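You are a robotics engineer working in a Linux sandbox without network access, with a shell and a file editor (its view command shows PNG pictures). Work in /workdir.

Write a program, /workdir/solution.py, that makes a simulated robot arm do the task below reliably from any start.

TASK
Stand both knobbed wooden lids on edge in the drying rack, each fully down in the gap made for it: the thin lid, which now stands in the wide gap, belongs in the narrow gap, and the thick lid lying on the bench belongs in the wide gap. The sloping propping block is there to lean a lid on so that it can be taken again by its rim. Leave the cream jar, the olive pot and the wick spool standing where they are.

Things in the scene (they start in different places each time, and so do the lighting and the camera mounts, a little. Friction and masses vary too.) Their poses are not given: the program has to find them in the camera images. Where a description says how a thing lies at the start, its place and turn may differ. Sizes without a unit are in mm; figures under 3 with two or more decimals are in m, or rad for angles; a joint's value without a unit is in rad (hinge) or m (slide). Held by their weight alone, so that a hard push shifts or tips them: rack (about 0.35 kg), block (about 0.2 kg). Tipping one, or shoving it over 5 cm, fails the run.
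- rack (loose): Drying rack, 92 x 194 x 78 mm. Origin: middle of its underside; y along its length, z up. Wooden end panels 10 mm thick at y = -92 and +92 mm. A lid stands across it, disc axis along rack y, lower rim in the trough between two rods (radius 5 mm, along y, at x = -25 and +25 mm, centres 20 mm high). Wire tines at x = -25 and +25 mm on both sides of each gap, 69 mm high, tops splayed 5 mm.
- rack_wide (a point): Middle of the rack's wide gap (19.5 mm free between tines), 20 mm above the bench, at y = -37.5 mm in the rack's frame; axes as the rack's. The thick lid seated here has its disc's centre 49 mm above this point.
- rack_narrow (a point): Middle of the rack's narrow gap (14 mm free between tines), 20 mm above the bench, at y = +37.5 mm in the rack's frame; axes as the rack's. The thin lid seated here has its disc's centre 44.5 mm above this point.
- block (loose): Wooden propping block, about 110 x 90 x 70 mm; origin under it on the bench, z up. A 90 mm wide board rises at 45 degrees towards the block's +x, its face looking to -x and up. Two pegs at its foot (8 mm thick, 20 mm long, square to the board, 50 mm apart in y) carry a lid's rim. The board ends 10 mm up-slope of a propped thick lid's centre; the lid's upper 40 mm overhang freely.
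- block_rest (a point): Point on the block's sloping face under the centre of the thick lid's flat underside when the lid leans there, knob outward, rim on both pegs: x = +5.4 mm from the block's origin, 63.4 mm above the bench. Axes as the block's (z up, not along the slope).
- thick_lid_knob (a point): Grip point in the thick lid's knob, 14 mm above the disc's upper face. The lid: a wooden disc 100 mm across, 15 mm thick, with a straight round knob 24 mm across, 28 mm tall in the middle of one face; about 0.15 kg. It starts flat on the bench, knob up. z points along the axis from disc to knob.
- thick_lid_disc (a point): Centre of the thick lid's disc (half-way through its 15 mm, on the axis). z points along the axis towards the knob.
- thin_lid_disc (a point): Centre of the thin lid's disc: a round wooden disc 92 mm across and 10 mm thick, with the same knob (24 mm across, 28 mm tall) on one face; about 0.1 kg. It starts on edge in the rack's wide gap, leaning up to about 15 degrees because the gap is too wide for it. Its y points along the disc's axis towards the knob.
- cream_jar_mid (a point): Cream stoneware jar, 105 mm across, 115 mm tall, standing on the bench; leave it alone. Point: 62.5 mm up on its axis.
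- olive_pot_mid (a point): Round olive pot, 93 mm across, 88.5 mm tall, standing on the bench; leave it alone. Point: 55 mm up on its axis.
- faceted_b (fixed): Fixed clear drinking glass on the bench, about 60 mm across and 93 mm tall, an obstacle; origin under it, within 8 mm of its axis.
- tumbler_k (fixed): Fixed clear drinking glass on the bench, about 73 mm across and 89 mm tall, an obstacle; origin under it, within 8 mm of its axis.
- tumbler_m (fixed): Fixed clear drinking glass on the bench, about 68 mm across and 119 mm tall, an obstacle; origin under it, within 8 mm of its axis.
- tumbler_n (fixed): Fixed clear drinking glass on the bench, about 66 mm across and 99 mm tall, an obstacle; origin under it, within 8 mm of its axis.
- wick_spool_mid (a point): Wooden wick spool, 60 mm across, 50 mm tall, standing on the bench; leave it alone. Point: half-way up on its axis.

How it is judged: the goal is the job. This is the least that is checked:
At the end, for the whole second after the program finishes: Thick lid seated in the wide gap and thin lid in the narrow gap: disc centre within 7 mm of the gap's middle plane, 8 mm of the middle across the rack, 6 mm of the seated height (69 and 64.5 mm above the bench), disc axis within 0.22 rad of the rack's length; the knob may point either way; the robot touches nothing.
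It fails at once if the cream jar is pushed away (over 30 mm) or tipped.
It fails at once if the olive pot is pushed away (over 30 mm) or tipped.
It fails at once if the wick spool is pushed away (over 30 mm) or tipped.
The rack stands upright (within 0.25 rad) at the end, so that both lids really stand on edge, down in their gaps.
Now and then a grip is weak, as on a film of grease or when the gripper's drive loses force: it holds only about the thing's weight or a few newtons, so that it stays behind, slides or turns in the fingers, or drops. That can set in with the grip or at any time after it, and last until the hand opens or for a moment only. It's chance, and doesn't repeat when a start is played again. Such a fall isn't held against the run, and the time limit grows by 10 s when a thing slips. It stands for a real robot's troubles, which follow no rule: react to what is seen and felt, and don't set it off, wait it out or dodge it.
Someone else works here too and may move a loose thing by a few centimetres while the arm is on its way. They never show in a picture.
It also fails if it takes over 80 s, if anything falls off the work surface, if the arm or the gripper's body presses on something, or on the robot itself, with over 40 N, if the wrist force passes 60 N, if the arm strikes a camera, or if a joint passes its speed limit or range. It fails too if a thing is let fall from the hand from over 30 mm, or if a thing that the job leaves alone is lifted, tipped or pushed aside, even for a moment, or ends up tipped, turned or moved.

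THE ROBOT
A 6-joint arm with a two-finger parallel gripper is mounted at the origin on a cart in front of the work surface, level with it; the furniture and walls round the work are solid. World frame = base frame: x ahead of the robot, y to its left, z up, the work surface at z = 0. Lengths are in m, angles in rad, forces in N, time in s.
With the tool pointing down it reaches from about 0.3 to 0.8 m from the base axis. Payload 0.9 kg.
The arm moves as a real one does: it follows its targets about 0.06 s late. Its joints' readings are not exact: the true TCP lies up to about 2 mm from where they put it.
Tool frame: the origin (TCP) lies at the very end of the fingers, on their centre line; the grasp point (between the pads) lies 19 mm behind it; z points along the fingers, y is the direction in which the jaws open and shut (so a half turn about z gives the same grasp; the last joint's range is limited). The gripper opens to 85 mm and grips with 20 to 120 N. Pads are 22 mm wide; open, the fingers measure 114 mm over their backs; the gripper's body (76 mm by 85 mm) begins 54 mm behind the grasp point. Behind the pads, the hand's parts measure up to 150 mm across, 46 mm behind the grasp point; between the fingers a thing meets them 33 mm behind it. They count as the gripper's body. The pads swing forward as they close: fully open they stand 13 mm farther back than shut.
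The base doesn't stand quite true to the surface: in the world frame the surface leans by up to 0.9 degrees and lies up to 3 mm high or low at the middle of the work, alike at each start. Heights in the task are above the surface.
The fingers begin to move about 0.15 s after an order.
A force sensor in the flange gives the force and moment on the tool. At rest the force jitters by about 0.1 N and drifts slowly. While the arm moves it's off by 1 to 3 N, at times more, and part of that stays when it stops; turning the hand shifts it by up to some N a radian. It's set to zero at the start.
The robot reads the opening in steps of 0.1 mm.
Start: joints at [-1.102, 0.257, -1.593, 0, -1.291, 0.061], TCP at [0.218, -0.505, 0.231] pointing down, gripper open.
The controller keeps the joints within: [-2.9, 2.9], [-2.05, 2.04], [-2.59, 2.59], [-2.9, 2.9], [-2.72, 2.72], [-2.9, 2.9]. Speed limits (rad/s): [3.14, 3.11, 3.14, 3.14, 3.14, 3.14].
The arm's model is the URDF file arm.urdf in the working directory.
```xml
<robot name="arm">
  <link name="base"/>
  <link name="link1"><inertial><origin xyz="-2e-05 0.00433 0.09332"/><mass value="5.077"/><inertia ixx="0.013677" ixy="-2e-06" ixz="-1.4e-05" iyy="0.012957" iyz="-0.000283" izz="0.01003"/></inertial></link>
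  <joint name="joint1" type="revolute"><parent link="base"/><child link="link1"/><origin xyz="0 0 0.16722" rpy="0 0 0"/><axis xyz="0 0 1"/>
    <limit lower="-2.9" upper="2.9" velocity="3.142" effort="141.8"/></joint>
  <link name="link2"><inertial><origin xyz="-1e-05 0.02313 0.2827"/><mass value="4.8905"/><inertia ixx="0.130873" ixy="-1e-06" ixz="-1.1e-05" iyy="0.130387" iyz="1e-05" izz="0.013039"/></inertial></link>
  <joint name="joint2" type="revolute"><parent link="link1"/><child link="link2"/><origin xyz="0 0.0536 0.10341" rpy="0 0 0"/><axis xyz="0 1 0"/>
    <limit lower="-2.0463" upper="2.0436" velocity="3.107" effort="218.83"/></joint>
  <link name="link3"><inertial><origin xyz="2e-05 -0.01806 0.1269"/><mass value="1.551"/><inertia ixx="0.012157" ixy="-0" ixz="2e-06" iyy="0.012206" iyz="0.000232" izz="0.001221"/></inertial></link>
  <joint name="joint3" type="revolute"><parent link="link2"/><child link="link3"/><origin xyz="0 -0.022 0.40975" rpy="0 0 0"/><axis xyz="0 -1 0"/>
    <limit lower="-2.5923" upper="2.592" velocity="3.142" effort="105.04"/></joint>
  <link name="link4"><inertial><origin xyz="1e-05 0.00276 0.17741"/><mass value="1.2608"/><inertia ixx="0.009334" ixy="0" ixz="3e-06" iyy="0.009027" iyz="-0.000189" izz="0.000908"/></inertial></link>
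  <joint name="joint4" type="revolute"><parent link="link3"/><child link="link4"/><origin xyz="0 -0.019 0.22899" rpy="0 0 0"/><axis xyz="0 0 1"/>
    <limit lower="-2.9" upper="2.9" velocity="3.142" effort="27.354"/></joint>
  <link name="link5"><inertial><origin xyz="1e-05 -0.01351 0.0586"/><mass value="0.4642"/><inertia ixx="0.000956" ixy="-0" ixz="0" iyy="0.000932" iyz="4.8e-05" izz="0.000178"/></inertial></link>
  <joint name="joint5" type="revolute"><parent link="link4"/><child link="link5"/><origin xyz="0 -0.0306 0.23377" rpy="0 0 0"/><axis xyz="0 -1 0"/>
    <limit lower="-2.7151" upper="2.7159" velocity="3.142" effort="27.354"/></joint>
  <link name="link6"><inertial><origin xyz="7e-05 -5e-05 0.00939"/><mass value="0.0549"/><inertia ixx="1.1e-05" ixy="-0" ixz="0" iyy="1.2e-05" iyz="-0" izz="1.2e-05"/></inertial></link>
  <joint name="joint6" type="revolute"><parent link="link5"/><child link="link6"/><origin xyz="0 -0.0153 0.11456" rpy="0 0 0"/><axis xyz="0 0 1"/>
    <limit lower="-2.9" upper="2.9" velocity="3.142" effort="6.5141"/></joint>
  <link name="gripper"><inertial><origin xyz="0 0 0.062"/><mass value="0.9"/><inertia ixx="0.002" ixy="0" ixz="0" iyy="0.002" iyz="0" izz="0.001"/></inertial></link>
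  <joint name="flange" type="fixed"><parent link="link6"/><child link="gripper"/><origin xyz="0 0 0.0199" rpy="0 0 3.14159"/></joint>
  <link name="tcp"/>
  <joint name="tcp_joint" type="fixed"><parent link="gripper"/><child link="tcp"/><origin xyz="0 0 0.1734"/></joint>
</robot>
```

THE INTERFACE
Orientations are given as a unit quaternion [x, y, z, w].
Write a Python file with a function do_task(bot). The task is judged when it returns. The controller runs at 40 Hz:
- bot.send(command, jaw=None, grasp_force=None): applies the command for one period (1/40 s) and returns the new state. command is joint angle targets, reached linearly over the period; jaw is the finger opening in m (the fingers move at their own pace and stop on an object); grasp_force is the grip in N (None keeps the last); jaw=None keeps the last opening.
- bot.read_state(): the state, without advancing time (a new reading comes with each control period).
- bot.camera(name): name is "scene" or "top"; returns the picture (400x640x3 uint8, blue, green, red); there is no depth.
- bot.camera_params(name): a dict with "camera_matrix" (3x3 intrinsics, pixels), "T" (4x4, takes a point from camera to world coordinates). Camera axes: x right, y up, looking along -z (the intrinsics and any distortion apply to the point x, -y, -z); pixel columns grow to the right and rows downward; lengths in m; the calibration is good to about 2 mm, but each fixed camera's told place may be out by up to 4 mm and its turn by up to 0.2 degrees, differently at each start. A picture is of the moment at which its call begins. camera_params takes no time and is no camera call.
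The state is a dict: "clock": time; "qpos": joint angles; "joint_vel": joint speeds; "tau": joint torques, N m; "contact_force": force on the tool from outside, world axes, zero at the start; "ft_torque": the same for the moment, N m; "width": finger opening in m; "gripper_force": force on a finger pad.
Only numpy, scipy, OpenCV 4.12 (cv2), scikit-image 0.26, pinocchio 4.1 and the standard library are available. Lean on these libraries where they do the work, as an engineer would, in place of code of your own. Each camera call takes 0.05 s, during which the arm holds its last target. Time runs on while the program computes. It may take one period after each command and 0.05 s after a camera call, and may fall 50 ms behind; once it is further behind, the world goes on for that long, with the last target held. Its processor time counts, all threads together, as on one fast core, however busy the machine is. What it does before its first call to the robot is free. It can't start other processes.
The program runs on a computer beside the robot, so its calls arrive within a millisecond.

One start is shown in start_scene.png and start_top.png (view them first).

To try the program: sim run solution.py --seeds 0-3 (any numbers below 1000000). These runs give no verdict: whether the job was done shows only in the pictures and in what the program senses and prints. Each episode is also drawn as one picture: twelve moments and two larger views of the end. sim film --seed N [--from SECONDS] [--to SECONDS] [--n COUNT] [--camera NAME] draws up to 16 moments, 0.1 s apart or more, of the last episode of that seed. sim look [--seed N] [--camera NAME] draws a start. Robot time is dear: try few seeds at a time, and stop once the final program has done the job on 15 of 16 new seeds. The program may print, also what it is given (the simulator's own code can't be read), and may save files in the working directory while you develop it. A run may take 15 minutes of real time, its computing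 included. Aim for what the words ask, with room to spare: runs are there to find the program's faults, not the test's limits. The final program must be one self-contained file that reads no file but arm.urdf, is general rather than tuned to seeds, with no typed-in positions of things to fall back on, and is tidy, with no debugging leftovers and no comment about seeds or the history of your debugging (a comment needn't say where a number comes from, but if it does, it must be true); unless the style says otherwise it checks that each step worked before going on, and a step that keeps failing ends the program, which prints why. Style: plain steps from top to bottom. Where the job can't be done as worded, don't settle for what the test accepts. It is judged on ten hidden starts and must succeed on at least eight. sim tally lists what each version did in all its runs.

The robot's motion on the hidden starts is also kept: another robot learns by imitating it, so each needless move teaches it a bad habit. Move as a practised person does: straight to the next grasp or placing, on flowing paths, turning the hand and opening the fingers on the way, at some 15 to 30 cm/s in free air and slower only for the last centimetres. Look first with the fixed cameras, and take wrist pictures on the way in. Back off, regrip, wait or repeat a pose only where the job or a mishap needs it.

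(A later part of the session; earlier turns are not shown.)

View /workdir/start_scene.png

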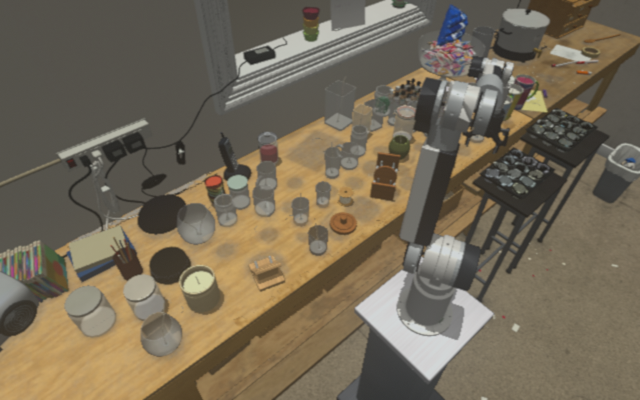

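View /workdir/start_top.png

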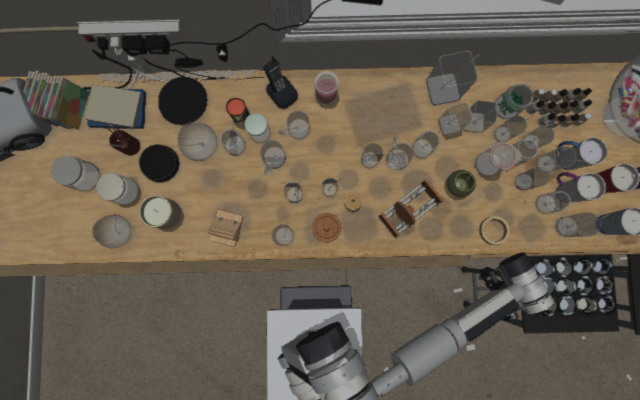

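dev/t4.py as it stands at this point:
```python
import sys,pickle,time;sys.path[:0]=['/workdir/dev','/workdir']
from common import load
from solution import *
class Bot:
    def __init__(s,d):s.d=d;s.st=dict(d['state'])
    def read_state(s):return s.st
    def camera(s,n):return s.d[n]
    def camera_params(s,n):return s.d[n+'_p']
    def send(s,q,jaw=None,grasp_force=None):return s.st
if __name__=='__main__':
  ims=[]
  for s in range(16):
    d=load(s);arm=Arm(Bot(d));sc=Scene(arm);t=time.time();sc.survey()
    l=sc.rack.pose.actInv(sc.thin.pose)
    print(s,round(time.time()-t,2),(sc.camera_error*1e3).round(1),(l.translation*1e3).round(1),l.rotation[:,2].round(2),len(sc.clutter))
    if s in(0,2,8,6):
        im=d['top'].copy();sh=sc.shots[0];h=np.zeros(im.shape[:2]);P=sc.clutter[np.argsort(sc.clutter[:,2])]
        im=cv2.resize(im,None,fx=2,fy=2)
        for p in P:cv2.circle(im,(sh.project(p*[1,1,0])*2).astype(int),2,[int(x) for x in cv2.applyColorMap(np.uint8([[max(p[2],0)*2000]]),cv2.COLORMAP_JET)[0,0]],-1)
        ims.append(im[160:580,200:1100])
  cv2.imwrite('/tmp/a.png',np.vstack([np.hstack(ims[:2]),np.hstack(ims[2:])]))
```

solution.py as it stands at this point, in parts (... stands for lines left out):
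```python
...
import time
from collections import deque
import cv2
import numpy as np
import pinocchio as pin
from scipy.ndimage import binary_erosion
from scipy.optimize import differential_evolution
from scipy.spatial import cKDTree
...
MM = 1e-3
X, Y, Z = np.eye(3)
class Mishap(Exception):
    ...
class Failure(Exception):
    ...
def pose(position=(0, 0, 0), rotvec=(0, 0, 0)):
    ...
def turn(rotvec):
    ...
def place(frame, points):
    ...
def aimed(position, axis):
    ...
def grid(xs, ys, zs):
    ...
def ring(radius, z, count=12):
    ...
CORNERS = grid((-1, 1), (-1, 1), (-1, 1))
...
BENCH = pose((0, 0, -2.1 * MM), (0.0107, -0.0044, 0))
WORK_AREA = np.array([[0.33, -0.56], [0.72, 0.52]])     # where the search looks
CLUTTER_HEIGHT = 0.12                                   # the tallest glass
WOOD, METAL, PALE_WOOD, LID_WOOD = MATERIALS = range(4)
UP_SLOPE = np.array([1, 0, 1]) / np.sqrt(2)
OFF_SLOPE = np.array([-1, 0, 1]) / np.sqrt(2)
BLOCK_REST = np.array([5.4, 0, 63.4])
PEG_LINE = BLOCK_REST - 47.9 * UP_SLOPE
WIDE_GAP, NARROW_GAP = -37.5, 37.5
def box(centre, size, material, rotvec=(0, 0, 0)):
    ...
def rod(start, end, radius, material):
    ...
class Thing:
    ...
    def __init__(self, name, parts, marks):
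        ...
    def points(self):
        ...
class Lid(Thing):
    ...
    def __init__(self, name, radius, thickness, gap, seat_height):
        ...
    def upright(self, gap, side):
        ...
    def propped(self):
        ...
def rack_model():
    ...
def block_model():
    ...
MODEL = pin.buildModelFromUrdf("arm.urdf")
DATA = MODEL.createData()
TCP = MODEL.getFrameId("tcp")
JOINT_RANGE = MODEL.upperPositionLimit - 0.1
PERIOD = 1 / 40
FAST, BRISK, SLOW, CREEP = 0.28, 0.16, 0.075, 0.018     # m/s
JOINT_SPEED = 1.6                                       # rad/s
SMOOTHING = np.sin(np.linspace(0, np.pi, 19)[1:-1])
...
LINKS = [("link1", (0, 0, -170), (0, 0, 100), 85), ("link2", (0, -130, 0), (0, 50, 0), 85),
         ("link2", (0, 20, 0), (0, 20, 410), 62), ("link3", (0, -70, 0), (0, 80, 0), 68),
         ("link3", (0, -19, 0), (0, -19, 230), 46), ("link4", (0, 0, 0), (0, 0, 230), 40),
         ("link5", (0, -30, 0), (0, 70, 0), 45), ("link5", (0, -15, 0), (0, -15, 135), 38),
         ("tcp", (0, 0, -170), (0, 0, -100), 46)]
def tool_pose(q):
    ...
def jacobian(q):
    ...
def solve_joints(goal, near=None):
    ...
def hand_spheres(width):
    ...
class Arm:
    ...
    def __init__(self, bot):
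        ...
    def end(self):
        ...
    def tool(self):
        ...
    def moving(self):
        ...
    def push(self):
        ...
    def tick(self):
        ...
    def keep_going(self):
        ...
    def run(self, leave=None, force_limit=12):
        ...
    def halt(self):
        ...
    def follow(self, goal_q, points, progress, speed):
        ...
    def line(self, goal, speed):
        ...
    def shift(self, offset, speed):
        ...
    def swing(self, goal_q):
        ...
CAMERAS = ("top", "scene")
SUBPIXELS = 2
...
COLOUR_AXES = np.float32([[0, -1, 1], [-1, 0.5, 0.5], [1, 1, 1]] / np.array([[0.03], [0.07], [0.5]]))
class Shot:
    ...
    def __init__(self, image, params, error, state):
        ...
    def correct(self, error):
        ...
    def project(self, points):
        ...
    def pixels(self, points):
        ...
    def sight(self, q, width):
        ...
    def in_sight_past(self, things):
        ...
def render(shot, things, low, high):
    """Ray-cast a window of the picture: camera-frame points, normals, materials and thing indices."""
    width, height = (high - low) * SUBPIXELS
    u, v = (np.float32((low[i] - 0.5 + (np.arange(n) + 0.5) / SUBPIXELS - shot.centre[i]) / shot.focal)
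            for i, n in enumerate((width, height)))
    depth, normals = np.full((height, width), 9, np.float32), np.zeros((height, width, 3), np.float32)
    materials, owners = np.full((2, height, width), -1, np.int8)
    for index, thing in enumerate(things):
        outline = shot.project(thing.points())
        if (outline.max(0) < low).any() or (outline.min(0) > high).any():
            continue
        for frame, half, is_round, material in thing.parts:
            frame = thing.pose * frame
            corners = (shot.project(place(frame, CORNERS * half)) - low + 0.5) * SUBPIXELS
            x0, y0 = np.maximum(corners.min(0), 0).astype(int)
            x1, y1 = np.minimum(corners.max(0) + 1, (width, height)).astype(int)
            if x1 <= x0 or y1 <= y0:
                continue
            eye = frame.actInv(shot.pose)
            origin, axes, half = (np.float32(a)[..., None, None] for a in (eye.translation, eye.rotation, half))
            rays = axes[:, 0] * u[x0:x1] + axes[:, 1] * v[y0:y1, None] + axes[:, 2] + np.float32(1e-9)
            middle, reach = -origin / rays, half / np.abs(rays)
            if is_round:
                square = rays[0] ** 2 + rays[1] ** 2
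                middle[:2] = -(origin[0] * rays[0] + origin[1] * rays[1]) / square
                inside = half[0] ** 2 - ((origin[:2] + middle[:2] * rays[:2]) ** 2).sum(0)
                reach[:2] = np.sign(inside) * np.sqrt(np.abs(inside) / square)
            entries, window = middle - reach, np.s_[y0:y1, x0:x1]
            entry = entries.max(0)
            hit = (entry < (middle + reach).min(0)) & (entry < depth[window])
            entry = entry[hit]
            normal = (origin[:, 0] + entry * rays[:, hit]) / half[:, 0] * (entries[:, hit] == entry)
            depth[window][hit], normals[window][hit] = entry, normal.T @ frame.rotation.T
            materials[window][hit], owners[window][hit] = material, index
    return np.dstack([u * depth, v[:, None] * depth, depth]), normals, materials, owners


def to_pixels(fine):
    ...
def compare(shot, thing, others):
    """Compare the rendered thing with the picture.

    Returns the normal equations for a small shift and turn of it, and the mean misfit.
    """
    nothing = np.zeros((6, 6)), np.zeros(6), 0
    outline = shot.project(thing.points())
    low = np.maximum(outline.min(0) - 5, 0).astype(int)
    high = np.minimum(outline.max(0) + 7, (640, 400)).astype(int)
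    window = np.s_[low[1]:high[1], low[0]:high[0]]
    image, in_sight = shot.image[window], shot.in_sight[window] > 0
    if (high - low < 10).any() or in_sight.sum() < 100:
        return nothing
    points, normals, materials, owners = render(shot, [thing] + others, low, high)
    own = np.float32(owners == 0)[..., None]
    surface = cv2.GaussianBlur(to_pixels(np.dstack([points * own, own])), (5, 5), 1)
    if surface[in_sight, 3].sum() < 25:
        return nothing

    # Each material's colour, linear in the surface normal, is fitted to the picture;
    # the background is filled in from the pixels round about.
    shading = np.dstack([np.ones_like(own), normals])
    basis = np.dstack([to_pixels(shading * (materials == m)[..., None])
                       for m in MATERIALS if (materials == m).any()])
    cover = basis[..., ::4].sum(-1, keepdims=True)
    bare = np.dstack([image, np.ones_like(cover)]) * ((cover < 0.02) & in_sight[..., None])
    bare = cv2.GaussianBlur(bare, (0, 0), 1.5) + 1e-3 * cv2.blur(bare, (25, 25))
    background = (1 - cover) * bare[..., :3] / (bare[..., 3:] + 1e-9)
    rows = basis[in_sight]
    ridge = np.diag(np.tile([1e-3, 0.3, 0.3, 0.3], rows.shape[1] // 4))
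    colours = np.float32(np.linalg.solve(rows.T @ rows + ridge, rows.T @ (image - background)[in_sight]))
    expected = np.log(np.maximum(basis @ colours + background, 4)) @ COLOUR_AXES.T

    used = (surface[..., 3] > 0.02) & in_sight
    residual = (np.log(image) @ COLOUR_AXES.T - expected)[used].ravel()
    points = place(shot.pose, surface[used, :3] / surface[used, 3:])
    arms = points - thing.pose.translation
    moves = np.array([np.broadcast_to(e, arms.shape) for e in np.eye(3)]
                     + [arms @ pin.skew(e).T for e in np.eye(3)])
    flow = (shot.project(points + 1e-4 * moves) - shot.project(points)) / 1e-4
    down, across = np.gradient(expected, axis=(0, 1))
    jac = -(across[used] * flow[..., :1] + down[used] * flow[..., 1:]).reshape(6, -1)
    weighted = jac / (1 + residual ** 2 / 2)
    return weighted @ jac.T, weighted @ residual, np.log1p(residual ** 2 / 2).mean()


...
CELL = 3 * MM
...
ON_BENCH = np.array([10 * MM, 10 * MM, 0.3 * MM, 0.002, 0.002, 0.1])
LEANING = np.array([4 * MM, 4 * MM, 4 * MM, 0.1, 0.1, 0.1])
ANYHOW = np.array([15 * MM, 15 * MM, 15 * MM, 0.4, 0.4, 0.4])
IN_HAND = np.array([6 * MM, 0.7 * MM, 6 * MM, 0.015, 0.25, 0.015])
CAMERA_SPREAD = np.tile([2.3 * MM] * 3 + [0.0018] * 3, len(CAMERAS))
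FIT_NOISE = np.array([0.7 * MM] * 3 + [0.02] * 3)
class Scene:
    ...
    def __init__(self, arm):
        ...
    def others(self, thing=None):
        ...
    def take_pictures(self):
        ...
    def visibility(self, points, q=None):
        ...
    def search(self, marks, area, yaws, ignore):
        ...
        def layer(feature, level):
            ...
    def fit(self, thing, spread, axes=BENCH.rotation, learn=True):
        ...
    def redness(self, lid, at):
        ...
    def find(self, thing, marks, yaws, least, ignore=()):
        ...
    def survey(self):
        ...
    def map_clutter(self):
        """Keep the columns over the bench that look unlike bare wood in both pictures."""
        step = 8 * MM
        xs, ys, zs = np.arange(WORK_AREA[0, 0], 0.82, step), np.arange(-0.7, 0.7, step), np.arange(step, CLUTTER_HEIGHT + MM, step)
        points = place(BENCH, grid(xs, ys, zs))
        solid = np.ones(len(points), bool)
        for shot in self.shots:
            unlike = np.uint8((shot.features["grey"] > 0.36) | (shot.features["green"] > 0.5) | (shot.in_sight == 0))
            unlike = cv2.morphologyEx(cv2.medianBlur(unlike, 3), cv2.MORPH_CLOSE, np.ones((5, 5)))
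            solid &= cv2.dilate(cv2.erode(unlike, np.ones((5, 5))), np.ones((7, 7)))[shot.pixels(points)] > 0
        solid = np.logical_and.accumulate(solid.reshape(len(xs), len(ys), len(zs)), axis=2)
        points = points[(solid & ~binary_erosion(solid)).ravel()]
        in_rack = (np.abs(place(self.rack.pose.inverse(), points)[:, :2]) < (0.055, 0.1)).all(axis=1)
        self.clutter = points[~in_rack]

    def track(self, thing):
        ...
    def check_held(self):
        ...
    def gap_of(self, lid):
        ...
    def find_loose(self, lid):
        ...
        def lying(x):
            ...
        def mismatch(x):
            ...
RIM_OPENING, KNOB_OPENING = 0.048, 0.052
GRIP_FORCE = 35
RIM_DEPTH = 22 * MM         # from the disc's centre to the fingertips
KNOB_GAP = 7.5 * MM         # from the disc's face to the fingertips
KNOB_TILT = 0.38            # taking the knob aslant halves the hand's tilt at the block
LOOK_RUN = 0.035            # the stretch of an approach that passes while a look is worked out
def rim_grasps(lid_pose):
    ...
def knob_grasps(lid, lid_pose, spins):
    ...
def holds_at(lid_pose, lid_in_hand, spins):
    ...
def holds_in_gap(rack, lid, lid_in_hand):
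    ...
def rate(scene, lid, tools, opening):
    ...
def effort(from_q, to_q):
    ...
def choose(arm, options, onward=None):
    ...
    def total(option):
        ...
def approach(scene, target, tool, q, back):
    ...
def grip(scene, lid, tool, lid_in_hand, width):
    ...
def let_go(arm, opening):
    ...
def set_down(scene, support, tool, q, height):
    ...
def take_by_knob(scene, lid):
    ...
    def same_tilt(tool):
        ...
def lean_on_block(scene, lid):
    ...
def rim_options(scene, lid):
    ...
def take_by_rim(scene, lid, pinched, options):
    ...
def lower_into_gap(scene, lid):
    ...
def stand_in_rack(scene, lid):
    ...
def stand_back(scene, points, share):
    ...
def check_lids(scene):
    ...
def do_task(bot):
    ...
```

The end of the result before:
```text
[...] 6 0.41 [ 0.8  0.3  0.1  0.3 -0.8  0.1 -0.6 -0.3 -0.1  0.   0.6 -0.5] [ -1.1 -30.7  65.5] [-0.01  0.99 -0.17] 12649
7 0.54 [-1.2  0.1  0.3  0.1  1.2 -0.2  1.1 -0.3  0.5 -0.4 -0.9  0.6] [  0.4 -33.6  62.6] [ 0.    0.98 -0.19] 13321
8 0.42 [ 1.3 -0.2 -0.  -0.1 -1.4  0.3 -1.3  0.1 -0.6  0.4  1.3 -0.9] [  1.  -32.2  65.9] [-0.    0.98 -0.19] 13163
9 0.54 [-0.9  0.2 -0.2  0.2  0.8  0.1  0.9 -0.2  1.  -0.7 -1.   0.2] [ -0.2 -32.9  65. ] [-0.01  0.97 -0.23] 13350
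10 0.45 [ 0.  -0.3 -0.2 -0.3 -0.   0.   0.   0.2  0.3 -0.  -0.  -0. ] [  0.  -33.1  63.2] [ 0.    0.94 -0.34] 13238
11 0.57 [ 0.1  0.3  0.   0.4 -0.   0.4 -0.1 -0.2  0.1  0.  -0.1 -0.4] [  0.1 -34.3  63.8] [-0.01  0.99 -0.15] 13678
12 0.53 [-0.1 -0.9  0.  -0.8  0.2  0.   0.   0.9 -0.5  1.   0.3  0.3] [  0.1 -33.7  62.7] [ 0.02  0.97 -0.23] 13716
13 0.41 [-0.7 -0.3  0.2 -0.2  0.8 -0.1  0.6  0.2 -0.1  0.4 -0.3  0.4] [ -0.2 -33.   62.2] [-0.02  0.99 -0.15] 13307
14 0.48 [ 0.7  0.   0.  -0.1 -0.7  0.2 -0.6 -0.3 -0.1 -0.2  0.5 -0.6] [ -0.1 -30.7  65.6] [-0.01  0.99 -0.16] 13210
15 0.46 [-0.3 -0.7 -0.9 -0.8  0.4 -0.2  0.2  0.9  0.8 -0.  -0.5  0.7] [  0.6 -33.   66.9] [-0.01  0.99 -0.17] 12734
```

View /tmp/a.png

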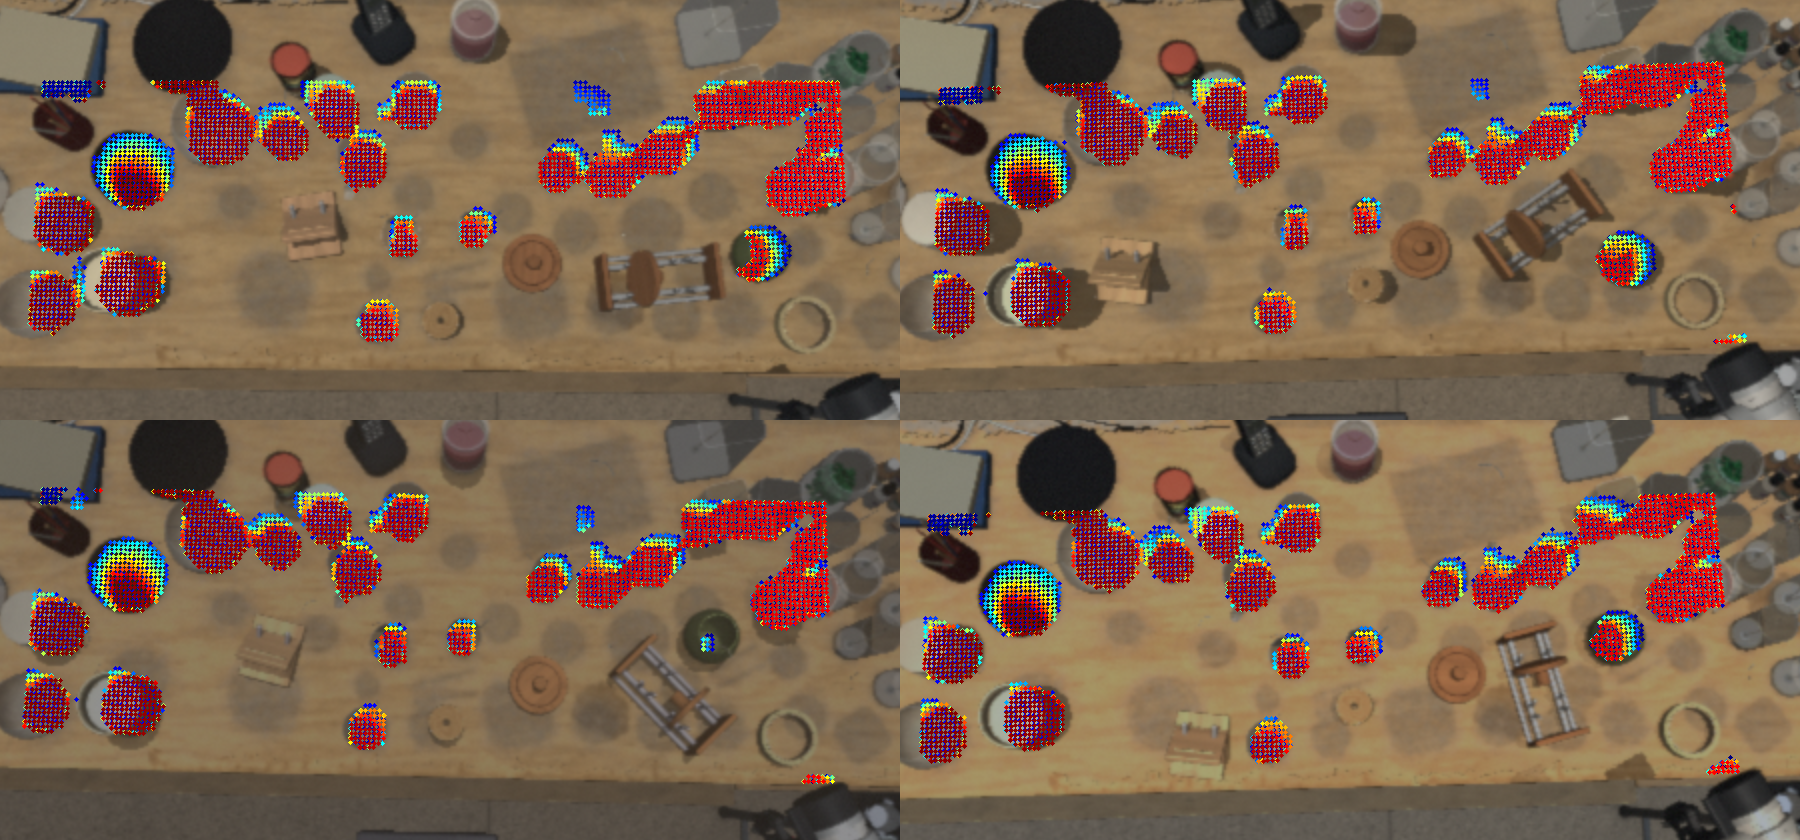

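```bash
cd /workdir; python3 - <<'E'
s=open('solution.py').read()
s=s.replace('''            unlike = np.uint8((shot.features["grey"] > 0.36) | (shot.features["green"] > 0.5) | (shot.in_sight == 0))
''','''            hidden = shot.in_sight_past(self.others()) == 0
            unlike = np.uint8((shot.features["grey"] > 0.36) | (shot.features["green"] > 0.5) | hidden)
''').replace('''        in_rack = (np.abs(place(self.rack.pose.inverse(), points)[:, :2]) < (0.055, 0.1)).all(axis=1)
        self.clutter = points[~in_rack]
''','''        footprints = cKDTree(np.vstack([self.rack.points(), self.block.points(), self.thick.points()])[:, :2])
        self.clutter = points[footprints.query(points[:, :2], distance_upper_bound=0.025)[0] > 0.025]
''')
open('solution.py','w').write(s)
E
cat > dev/t5.py <<'E'
from t4 import *
np.set_printoptions(suppress=True,linewidth=200)
for s in range(16):
    d=load(s);arm=Arm(Bot(d));sc=Scene(arm);sc.survey();o=[]
    for i in range(4):
        l=sc.rack.pose.actInv(sc.thin.pose);o+=[*(l.translation*1e3).round(1),l.rotation[2,2].round(2)]
        sc.fit(sc.thin,LEANING,learn=False)
    print(s,np.array(o))
E
OMP_NUM_THREADS=1 python3 dev/t5.py
```

```text
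0 [ -0.5  -33.5   62.3   -0.3   -1.6  -33.1   58.7   -0.36  -2.7  -32.4   55.5   -0.38  -3.9  -31.6   52.2   -0.42]
1 [  1.2  -30.5   65.    -0.28   1.8  -30.    65.3   -0.32   1.9  -29.9   65.3   -0.32   1.9  -29.9   65.4   -0.32]
2 [  0.4  -37.8   58.9   -0.14   0.3  -34.9   54.9   -0.26   0.3  -33.6   53.1   -0.27   0.4  -32.9   52.1   -0.27]
3 [  0.2  -27.6   67.5   -0.18   0.3  -26.    67.9   -0.16   0.3  -25.9   67.8   -0.17   0.3  -25.6   67.9   -0.17]
4 [ -0.4  -32.8   60.6   -0.28  -1.4  -32.5   56.4   -0.31  -2.2  -32.4   54.6   -0.31  -2.7  -32.4   53.3   -0.31]
5 [  0.1  -35.1   64.5   -0.17  -0.3  -35.7   66.5   -0.17  -1.   -36.1   67.9   -0.17  -1.3  -36.3   68.5   -0.18]
6 [ -1.1  -30.7   65.5   -0.17  -1.   -30.7   65.    -0.16  -0.8  -30.8   64.8   -0.16  -0.6  -30.9   64.5   -0.16]
7 [  0.4  -33.6   62.6   -0.19   0.6  -34.3   59.4   -0.23   0.6  -35.2   56.4   -0.27   0.8  -36.4   52.9   -0.31]
8 [  1.   -32.2   65.9   -0.19   1.2  -32.2   65.9   -0.19   1.4  -32.3   66.1   -0.19   1.6  -32.3   66.2   -0.2 ]
9 [ -0.2  -32.9   65.    -0.23   0.   -33.    65.2   -0.23   0.2  -33.1   65.4   -0.23   0.4  -33.2   65.7   -0.23]
10 [  0.   -33.1   63.2   -0.34   0.1  -33.2   60.8   -0.37   0.1  -33.4   58.8   -0.39  -0.1  -33.7   56.9   -0.41]
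11 [  0.1  -34.3   63.8   -0.15   0.3  -34.4   63.3   -0.17   0.3  -34.5   63.1   -0.17   0.3  -34.6   62.9   -0.17]
12 [  0.1  -33.7   62.7   -0.23   0.2  -33.4   61.3   -0.25   0.3  -33.4   60.8   -0.25   0.4  -33.3   60.6   -0.25]
13 [ -0.2  -33.    62.2   -0.15  -0.2  -33.    62.    -0.15  -0.2  -33.    61.9   -0.15  -0.2  -33.    61.7   -0.15]
14 [ -0.1  -30.7   65.6   -0.16  -0.   -30.5   65.4   -0.15   0.1  -30.4   65.5   -0.15   0.2  -30.4   65.4   -0.15]
15 [  0.6  -33.    66.9   -0.17   0.4  -32.6   66.7   -0.18   0.3  -32.4   66.5   -0.18   0.3  -32.2   66.4   -0.18]
```

```bash
cd /workdir; python3 - <<'E'
s=open('solution.py').read()
s=s.replace('''    if surface[in_sight, 3].sum() < 25:
''','''    used = (surface[..., 3] > 0.02) & in_sight & (to_pixels(np.float32(owners > 0)) < 0.03)
    if surface[used, 3].sum() < 25:
''').replace('''    used = (surface[..., 3] > 0.02) & in_sight
''','')
open('solution.py','w').write(s)
E
OMP_NUM_THREADS=1 python3 dev/t5.py
```

```text
0 [ -0.4  -34.    63.2   -0.26  -0.   -33.    64.2   -0.3   -0.   -30.7   63.8   -0.37  -0.8  -28.7   61.5   -0.41]
1 [  1.3  -30.7   66.1   -0.31   1.6  -29.3   63.4   -0.27   1.6  -29.    62.9   -0.27   1.6  -29.    62.8   -0.27]
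2 [ -0.1  -40.3   65.1   -0.01   0.   -38.2   64.6   -0.08   0.4  -35.5   63.5   -0.15   0.5  -34.2   64.3   -0.18]
3 [  0.6  -28.8   64.8   -0.18   0.5  -28.9   63.9   -0.2    0.4  -29.    63.8   -0.2    0.5  -29.    63.7   -0.2 ]
4 [ -0.8  -32.1   61.6   -0.24  -1.4  -31.3   60.    -0.25  -1.8  -30.8   59.2   -0.25  -2.1  -30.6   58.9   -0.25]
5 [  1.3  -34.8   64.    -0.17   1.9  -35.1   64.5   -0.17   1.9  -35.3   65.    -0.17   1.8  -35.5   65.2   -0.17]
6 [  0.2  -30.7   64.3   -0.15   0.7  -30.9   64.5   -0.16   0.9  -30.9   64.9   -0.16   0.9  -31.3   64.8   -0.17]
7 [  0.3  -33.    64.5   -0.17   0.1  -33.2   64.5   -0.17  -0.1  -33.2   64.5   -0.17  -0.1  -33.3   64.5   -0.17]
8 [ -1.4  -31.6   61.    -0.19  -1.4  -32.9   60.9   -0.2   -1.3  -33.4   61.    -0.21  -1.2  -33.6   60.8   -0.2 ]
9 [ -1.5  -32.9   62.5   -0.23  -1.8  -33.4   63.1   -0.23  -2.1  -33.8   62.8   -0.23  -2.5  -33.9   62.7   -0.23]
10 [  0.4  -32.1   64.6   -0.29   0.5  -31.8   64.    -0.3    0.5  -31.5   63.7   -0.3    0.5  -31.4   63.5   -0.3 ]
11 [  2.1  -33.9   66.6   -0.17   2.6  -33.2   68.9   -0.22   3.4  -33.1   71.1   -0.25   3.8  -33.1   71.6   -0.25]
12 [ -0.5  -32.2   64.7   -0.21  -0.5  -32.    64.9   -0.21  -0.5  -31.9   64.9   -0.22  -0.4  -31.8   65.2   -0.22]
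13 [ -1.2  -32.5   62.9   -0.14  -1.4  -32.3   61.9   -0.14  -1.5  -32.3   61.6   -0.13  -1.5  -32.2   61.5   -0.13]
14 [ -0.2  -29.6   64.6   -0.14   0.2  -29.5   64.9   -0.14   0.3  -29.4   65.1   -0.14   0.4  -29.4   65.2   -0.14]
15 [  1.1  -32.4   67.7   -0.16   0.9  -30.9   67.5   -0.18   0.8  -30.5   67.5   -0.18   0.8  -29.9   68.6   -0.19]
```

```bash
cd /workdir; python3 - <<'E'
s=open('solution.py').read()
s=s.replace('''    materials, owners = np.full((2, height, width), -1, np.int8)
    for index, thing in enumerate(things):
''','''    materials, first = np.full((height, width), -1, np.int8), None
    for thing in things:
''').replace('''            depth[window][hit], normals[window][hit] = entry, normal.T @ frame.rotation.T
            materials[window][hit], owners[window][hit] = material, index
    return np.dstack([u * depth, v[:, None] * depth, depth]), normals, materials, owners
''','''            depth[window][hit], materials[window][hit] = entry, material
            normals[window][hit] = normal.T @ frame.rotation.T
        if first is None:
            first = depth.copy()
    outline = first < 9
    return np.dstack([u * depth, v[:, None] * depth, depth]), normals, materials, outline & (depth == first), outline & (depth < first)
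''').replace('''    points, normals, materials, owners = render(shot, [thing] + others, low, high)
    own = np.float32(owners == 0)[..., None]
''','''    points, normals, materials, own, covered = render(shot, [thing] + others, low, high)
    own = np.float32(own)[..., None]
''').replace("to_pixels(np.float32(owners > 0)) < 0.03","to_pixels(np.float32(covered)) < 0.03")
s=s.replace('''    weighted = jac /''','''    if DBG is not None: DBG.append(np.hstack([image, basis @ colours + background, 128 + 30 * (np.log(image) @ COLOUR_AXES.T - expected) * used[..., None]]))  # DEV
    weighted = jac /''').replace("MM = 1e-3\n","MM = 1e-3\nDBG = None  # DEV\n")
open('solution.py','w').write(s)
E
cat >> dev/t5.py <<'E'
    if s in(0,2,4,11):
        import solution;solution.DBG=[]
        for sh in sc.shots:compare(sh,sc.thin,sc.others(sc.thin))
        ims=globals().get('ims',[])+[np.hstack([cv2.copyMakeBorder(a,0,55-a.shape[0],0,150-a.shape[1],0) for a in solution.DBG])];solution.DBG=None
cv2.imwrite('/tmp/a.png',cv2.resize(np.vstack(ims),None,fx=6,fy=6,interpolation=cv2.INTER_CUBIC).clip(0,255).astype(np.uint8))
E
OMP_NUM_THREADS=1 python3 dev/t5.py
```

View /tmp/a.png

```text
0 [ -0.8 -33.1  61.9  -0.3  -1.1 -32.5  61.4  -0.3  -1.2 -32.3  61.2  -0.3  -1.2 -32.2  61.2  -0.3]
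1 [  1.7  -30.8   64.9   -0.28   2.1  -29.9   64.9   -0.31   2.1  -29.9   64.9   -0.31   2.2  -29.8   64.8   -0.32]
2 [ -0.2  -37.    63.8   -0.12   0.5  -33.9   62.2   -0.19   0.8  -32.7   61.8   -0.19   1.   -32.2   61.7   -0.19]
3 [  0.3  -27.4   67.5   -0.17   0.5  -26.2   67.4   -0.16   0.5  -25.9   67.2   -0.17   0.5  -25.8   67.2   -0.17]
4 [  0.1  -32.    61.4   -0.27  -0.6  -31.3   59.1   -0.28  -1.1  -31.1   58.    -0.28  -1.4  -31.1   57.4   -0.28]
5 [  0.1  -34.7   64.5   -0.17  -0.4  -35.2   66.    -0.17  -0.7  -35.5   66.5   -0.17  -1.   -35.6   67.2   -0.17]
6 [ -0.7  -30.9   65.6   -0.17  -0.5  -30.9   64.7   -0.15  -0.4  -31.1   64.6   -0.16  -0.2  -31.2   64.5   -0.16]
7 [  0.6  -33.1   62.5   -0.19   0.7  -33.4   60.5   -0.21   0.7  -33.4   59.9   -0.21   0.8  -33.4   59.7   -0.21]
8 [  0.5  -30.5   65.5   -0.19   0.7  -30.5   65.1   -0.19   0.8  -30.5   64.9   -0.18   0.9  -30.5   65.    -0.19]
9 [ -0.6  -32.1   65.3   -0.23  -0.3  -32.1   65.8   -0.24  -0.1  -32.1   65.9   -0.24  -0.   -32.1   66.    -0.24]
10 [ -0.3  -32.3   63.2   -0.33  -0.2  -31.7   62.1   -0.34  -0.2  -31.5   61.9   -0.34  -0.2  -31.4   62.    -0.34]
11 [  0.8  -33.4   64.    -0.15   0.8  -32.4   62.6   -0.14   0.8  -32.1   62.2   -0.14   0.8  -31.9   61.8   -0.14]
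12 [ -0.2  -32.2   63.6   -0.22  -0.   -31.8   63.2   -0.23  -0.   -31.6   63.    -0.23   0.   -31.6   62.8   -0.23]
13 [ -0.6  -32.4   62.1   -0.14  -0.7  -32.3   61.9   -0.15  -0.8  -32.2   61.8   -0.14  -0.9  -32.2   61.7   -0.14]
14 [ -0.2  -30.6   65.5   -0.16  -0.1  -30.4   65.6   -0.16  -0.   -30.3   65.5   -0.16   0.2  -30.3   65.7   -0.16]
15 [  0.9  -33.    66.9   -0.17   0.8  -32.5   66.6   -0.17   0.7  -32.2   66.5   -0.17   0.6  -32.    66.5   -0.18]
```

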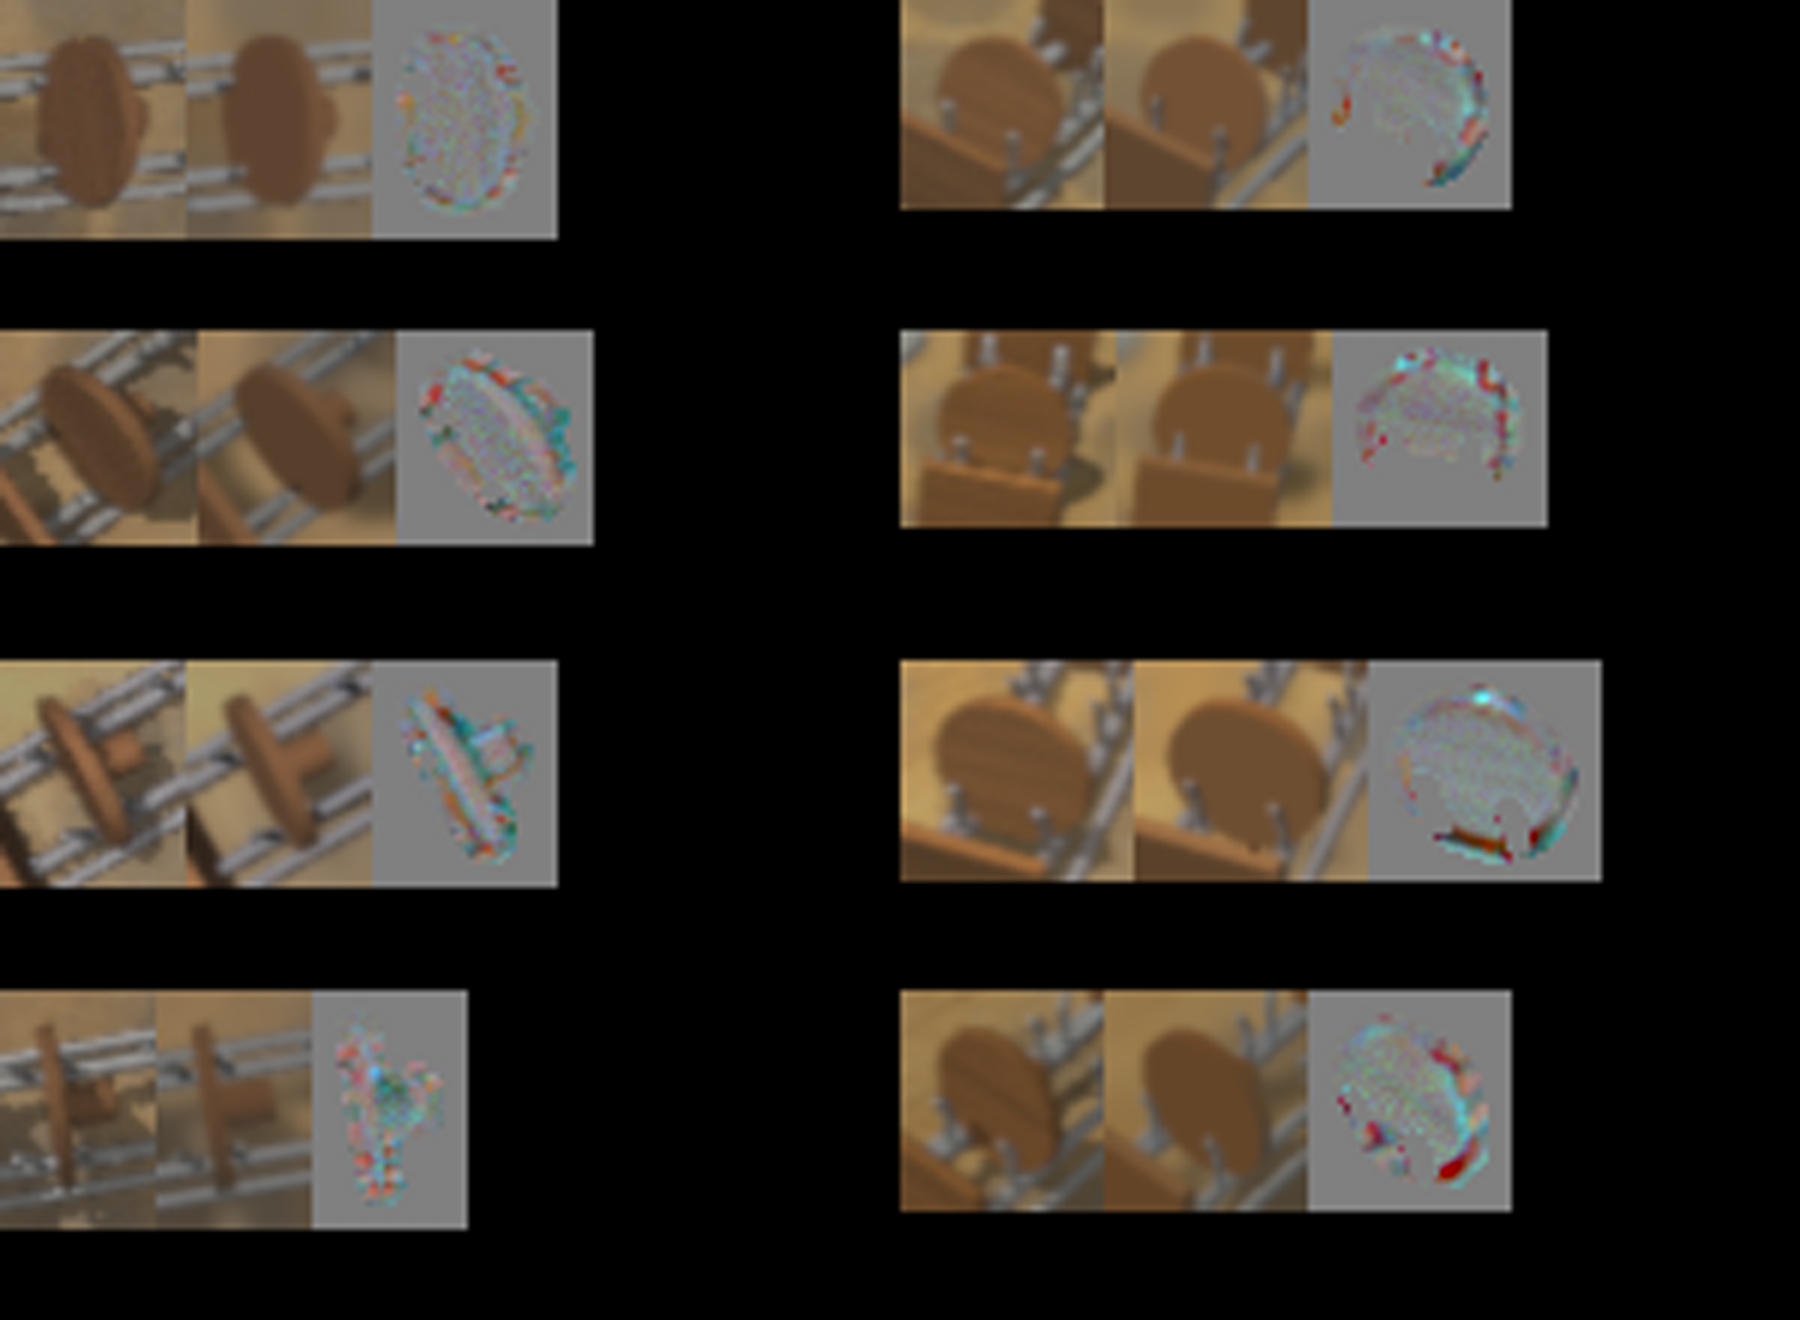

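```bash
cd /workdir; mkdir -p logs; cat > dev/rec.py <<'E'
import pickle, numpy as np, traceback
G={'__name__':'solution'}
exec(compile(open('/workdir/solution.py').read(),'solution.py','exec'),G)
class Rec:
    def __init__(s,b):s.b=b;s.log=[];s.pics=[]
    def send(s,q,jaw=None,grasp_force=None):
        st=s.b.send(q,jaw=jaw,grasp_force=grasp_force);s.log.append((np.array(q),jaw,st));return st
    def read_state(s):return s.b.read_state()
    def camera_params(s,n):return s.b.camera_params(n)
    def camera(s,n):
        st=s.b.read_state();im=s.b.camera(n);s.pics.append((n,im,s.b.camera_params(n),st));return im
def do_task(bot):
    r=Rec(bot)
    try:G['do_task'](r)
    except Exception:print(traceback.format_exc())
    finally:
        h=int(r.pics[0][1].astype(int).sum());print('LOG',h)
        pickle.dump((r.log,r.pics),open(f'/workdir/logs/h{h}.pkl','wb'))
E
cat > dev/go.sh <<'E'
cd /workdir; sim run dev/rec.py --seeds $1 > /tmp/run.log 2>&1
python3 - <<'P'
import re,os
t=open('/tmp/run.log').read()
for blk in re.split(r'(?m)^(?=seed \d+:)',t):
    m=re.match(r'seed (\d+):',blk);h=re.search(r'LOG (\d+)',blk)
    if m and h and os.path.exists(f'logs/h{h[1]}.pkl'):os.rename(f'logs/h{h[1]}.pkl',f'logs/s{m[1]}.pkl')
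P
cat /tmp/run.log; cat /tmp/run.log >> logs/all.log
E
time sh dev/go.sh 0-1
```

```text
seed 0: ran (10.82 s, 0.28 s of it while the program computed)
  peaks (forces smoothed over 0.04 s; joint_speed as a share of its limit): {'wrist_N': 9.02, 'joint_speed': 0.2}
  printed:
        chose q [-0.56  0.47 -1.66  0.01 -1.02 -0.67] spare 97 room 16 tilt 1
        track rack: here 0.72 best 0.72 vis [0.2  0.53]
        -> moved [0.4 0.1 0. ] turn [-0.   0.   0.5] t=2.02
        grip: width 9.3 force 37.2 F [-10.9  -2.6   3.5] t=3.27
        chose q [-0.66  0.58 -1.49  0.01 -1.07 -0.77] spare 31 room 16 tilt 1
        held: shift [ 6.5 -0.1  3.5] turn [ -0.1 -20.9   0.2] vis [0.02 0.21] red None
        track rack: here 1.74 best 1.74 vis [0.55 0.55]
        -> moved [-0.1  0.5  0. ] turn [-0.   0.  -0.1] t=4.75
        set down: touched True short -0.9 push [0.8 0.9 5.9] t=6.12
    The thin lid is down in its gap at 6.3 s.
        chose q [-0.22  0.69 -1.53 -0.06 -1.29 -0.17] spare 17 room 20 tilt 22
        track thick lid: here 0.62 best 0.64 vis [0.12 1.  ]
        -> moved [-0.6 -0.1 -0.1] turn [-0.  -0.   5.1] t=8.18
        grip: width 22.7 force 34.4 F [-7.6 -2.  11.8] t=9.32
        chose q [ 0.42  0.86 -1.12 -0.01 -1.61 -2.52] spare 31 room 20 tilt 25
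    Giving up: the hand struck something on its way to the block.
    LOG 75684227
seed 1: ran (14.37 s, 0.52 s of it while the program computed)
  peaks (forces smoothed over 0.04 s; joint_speed as a share of its limit): {'wrist_N': 9.8, 'joint_speed': 0.23}
  printed:
        chose q [ 0.65  0.64 -1.37  0.01 -1.12  0.97] spare 63 room 16 tilt 1
        track rack: here 3.83 best 3.83 vis [0.64 1.  ]
        -> moved [ 0.2 -0.5  0. ] turn [ 0.  -0.  -0.1] t=4.47
        grip: width 9.3 force 37.6 F [2.2 4.6 2.8] t=5.74
        chose q [ 0.58  0.52 -1.57  0.01 -1.04  0.9 ] spare 109 room 16 tilt 1
        held: shift [-4.1 -0.1  4.5] turn [-0.3 -2.  -0.6] vis [0.09 0.61] red 0.7725908756256104
        track rack: here 3.23 best 3.23 vis [0.42 1.  ]
        -> moved [-0.4 -1.4 -0. ] turn [ 0.  -0.   0.1] t=7.27
        set down: touched True short -2.8 push [-2.2  0.   9.3] t=8.72
    The thin lid is down in its gap at 8.9 s.
        chose q [-0.46  0.66 -1.55  0.38 -1.15  0.89] spare 22 room 20 tilt 22
        track thick lid: here 1.61 best 1.61 vis [0.77 1.  ]
        -> moved [ 1.3 -2.3 -0. ] turn [ 0.   0.  -2.1] t=11.69
        grip: width 22.7 force 34.3 F [-2.6 -4.   8.2] t=12.87
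        chose q [-0.43  0.85 -1.16 -0.2  -1.49  2.62] spare 26 room 20 tilt 23
    Giving up: the hand struck something on its way to the block.
    LOG 71631721
seed 0 drawn, picture: /workdir/pics/film_19_0.png
seed 1 drawn, picture: /workdir/pics/film_19_1.png
2 run

real	0m49.177s
user	0m0.068s
sys	0m0.012s
```

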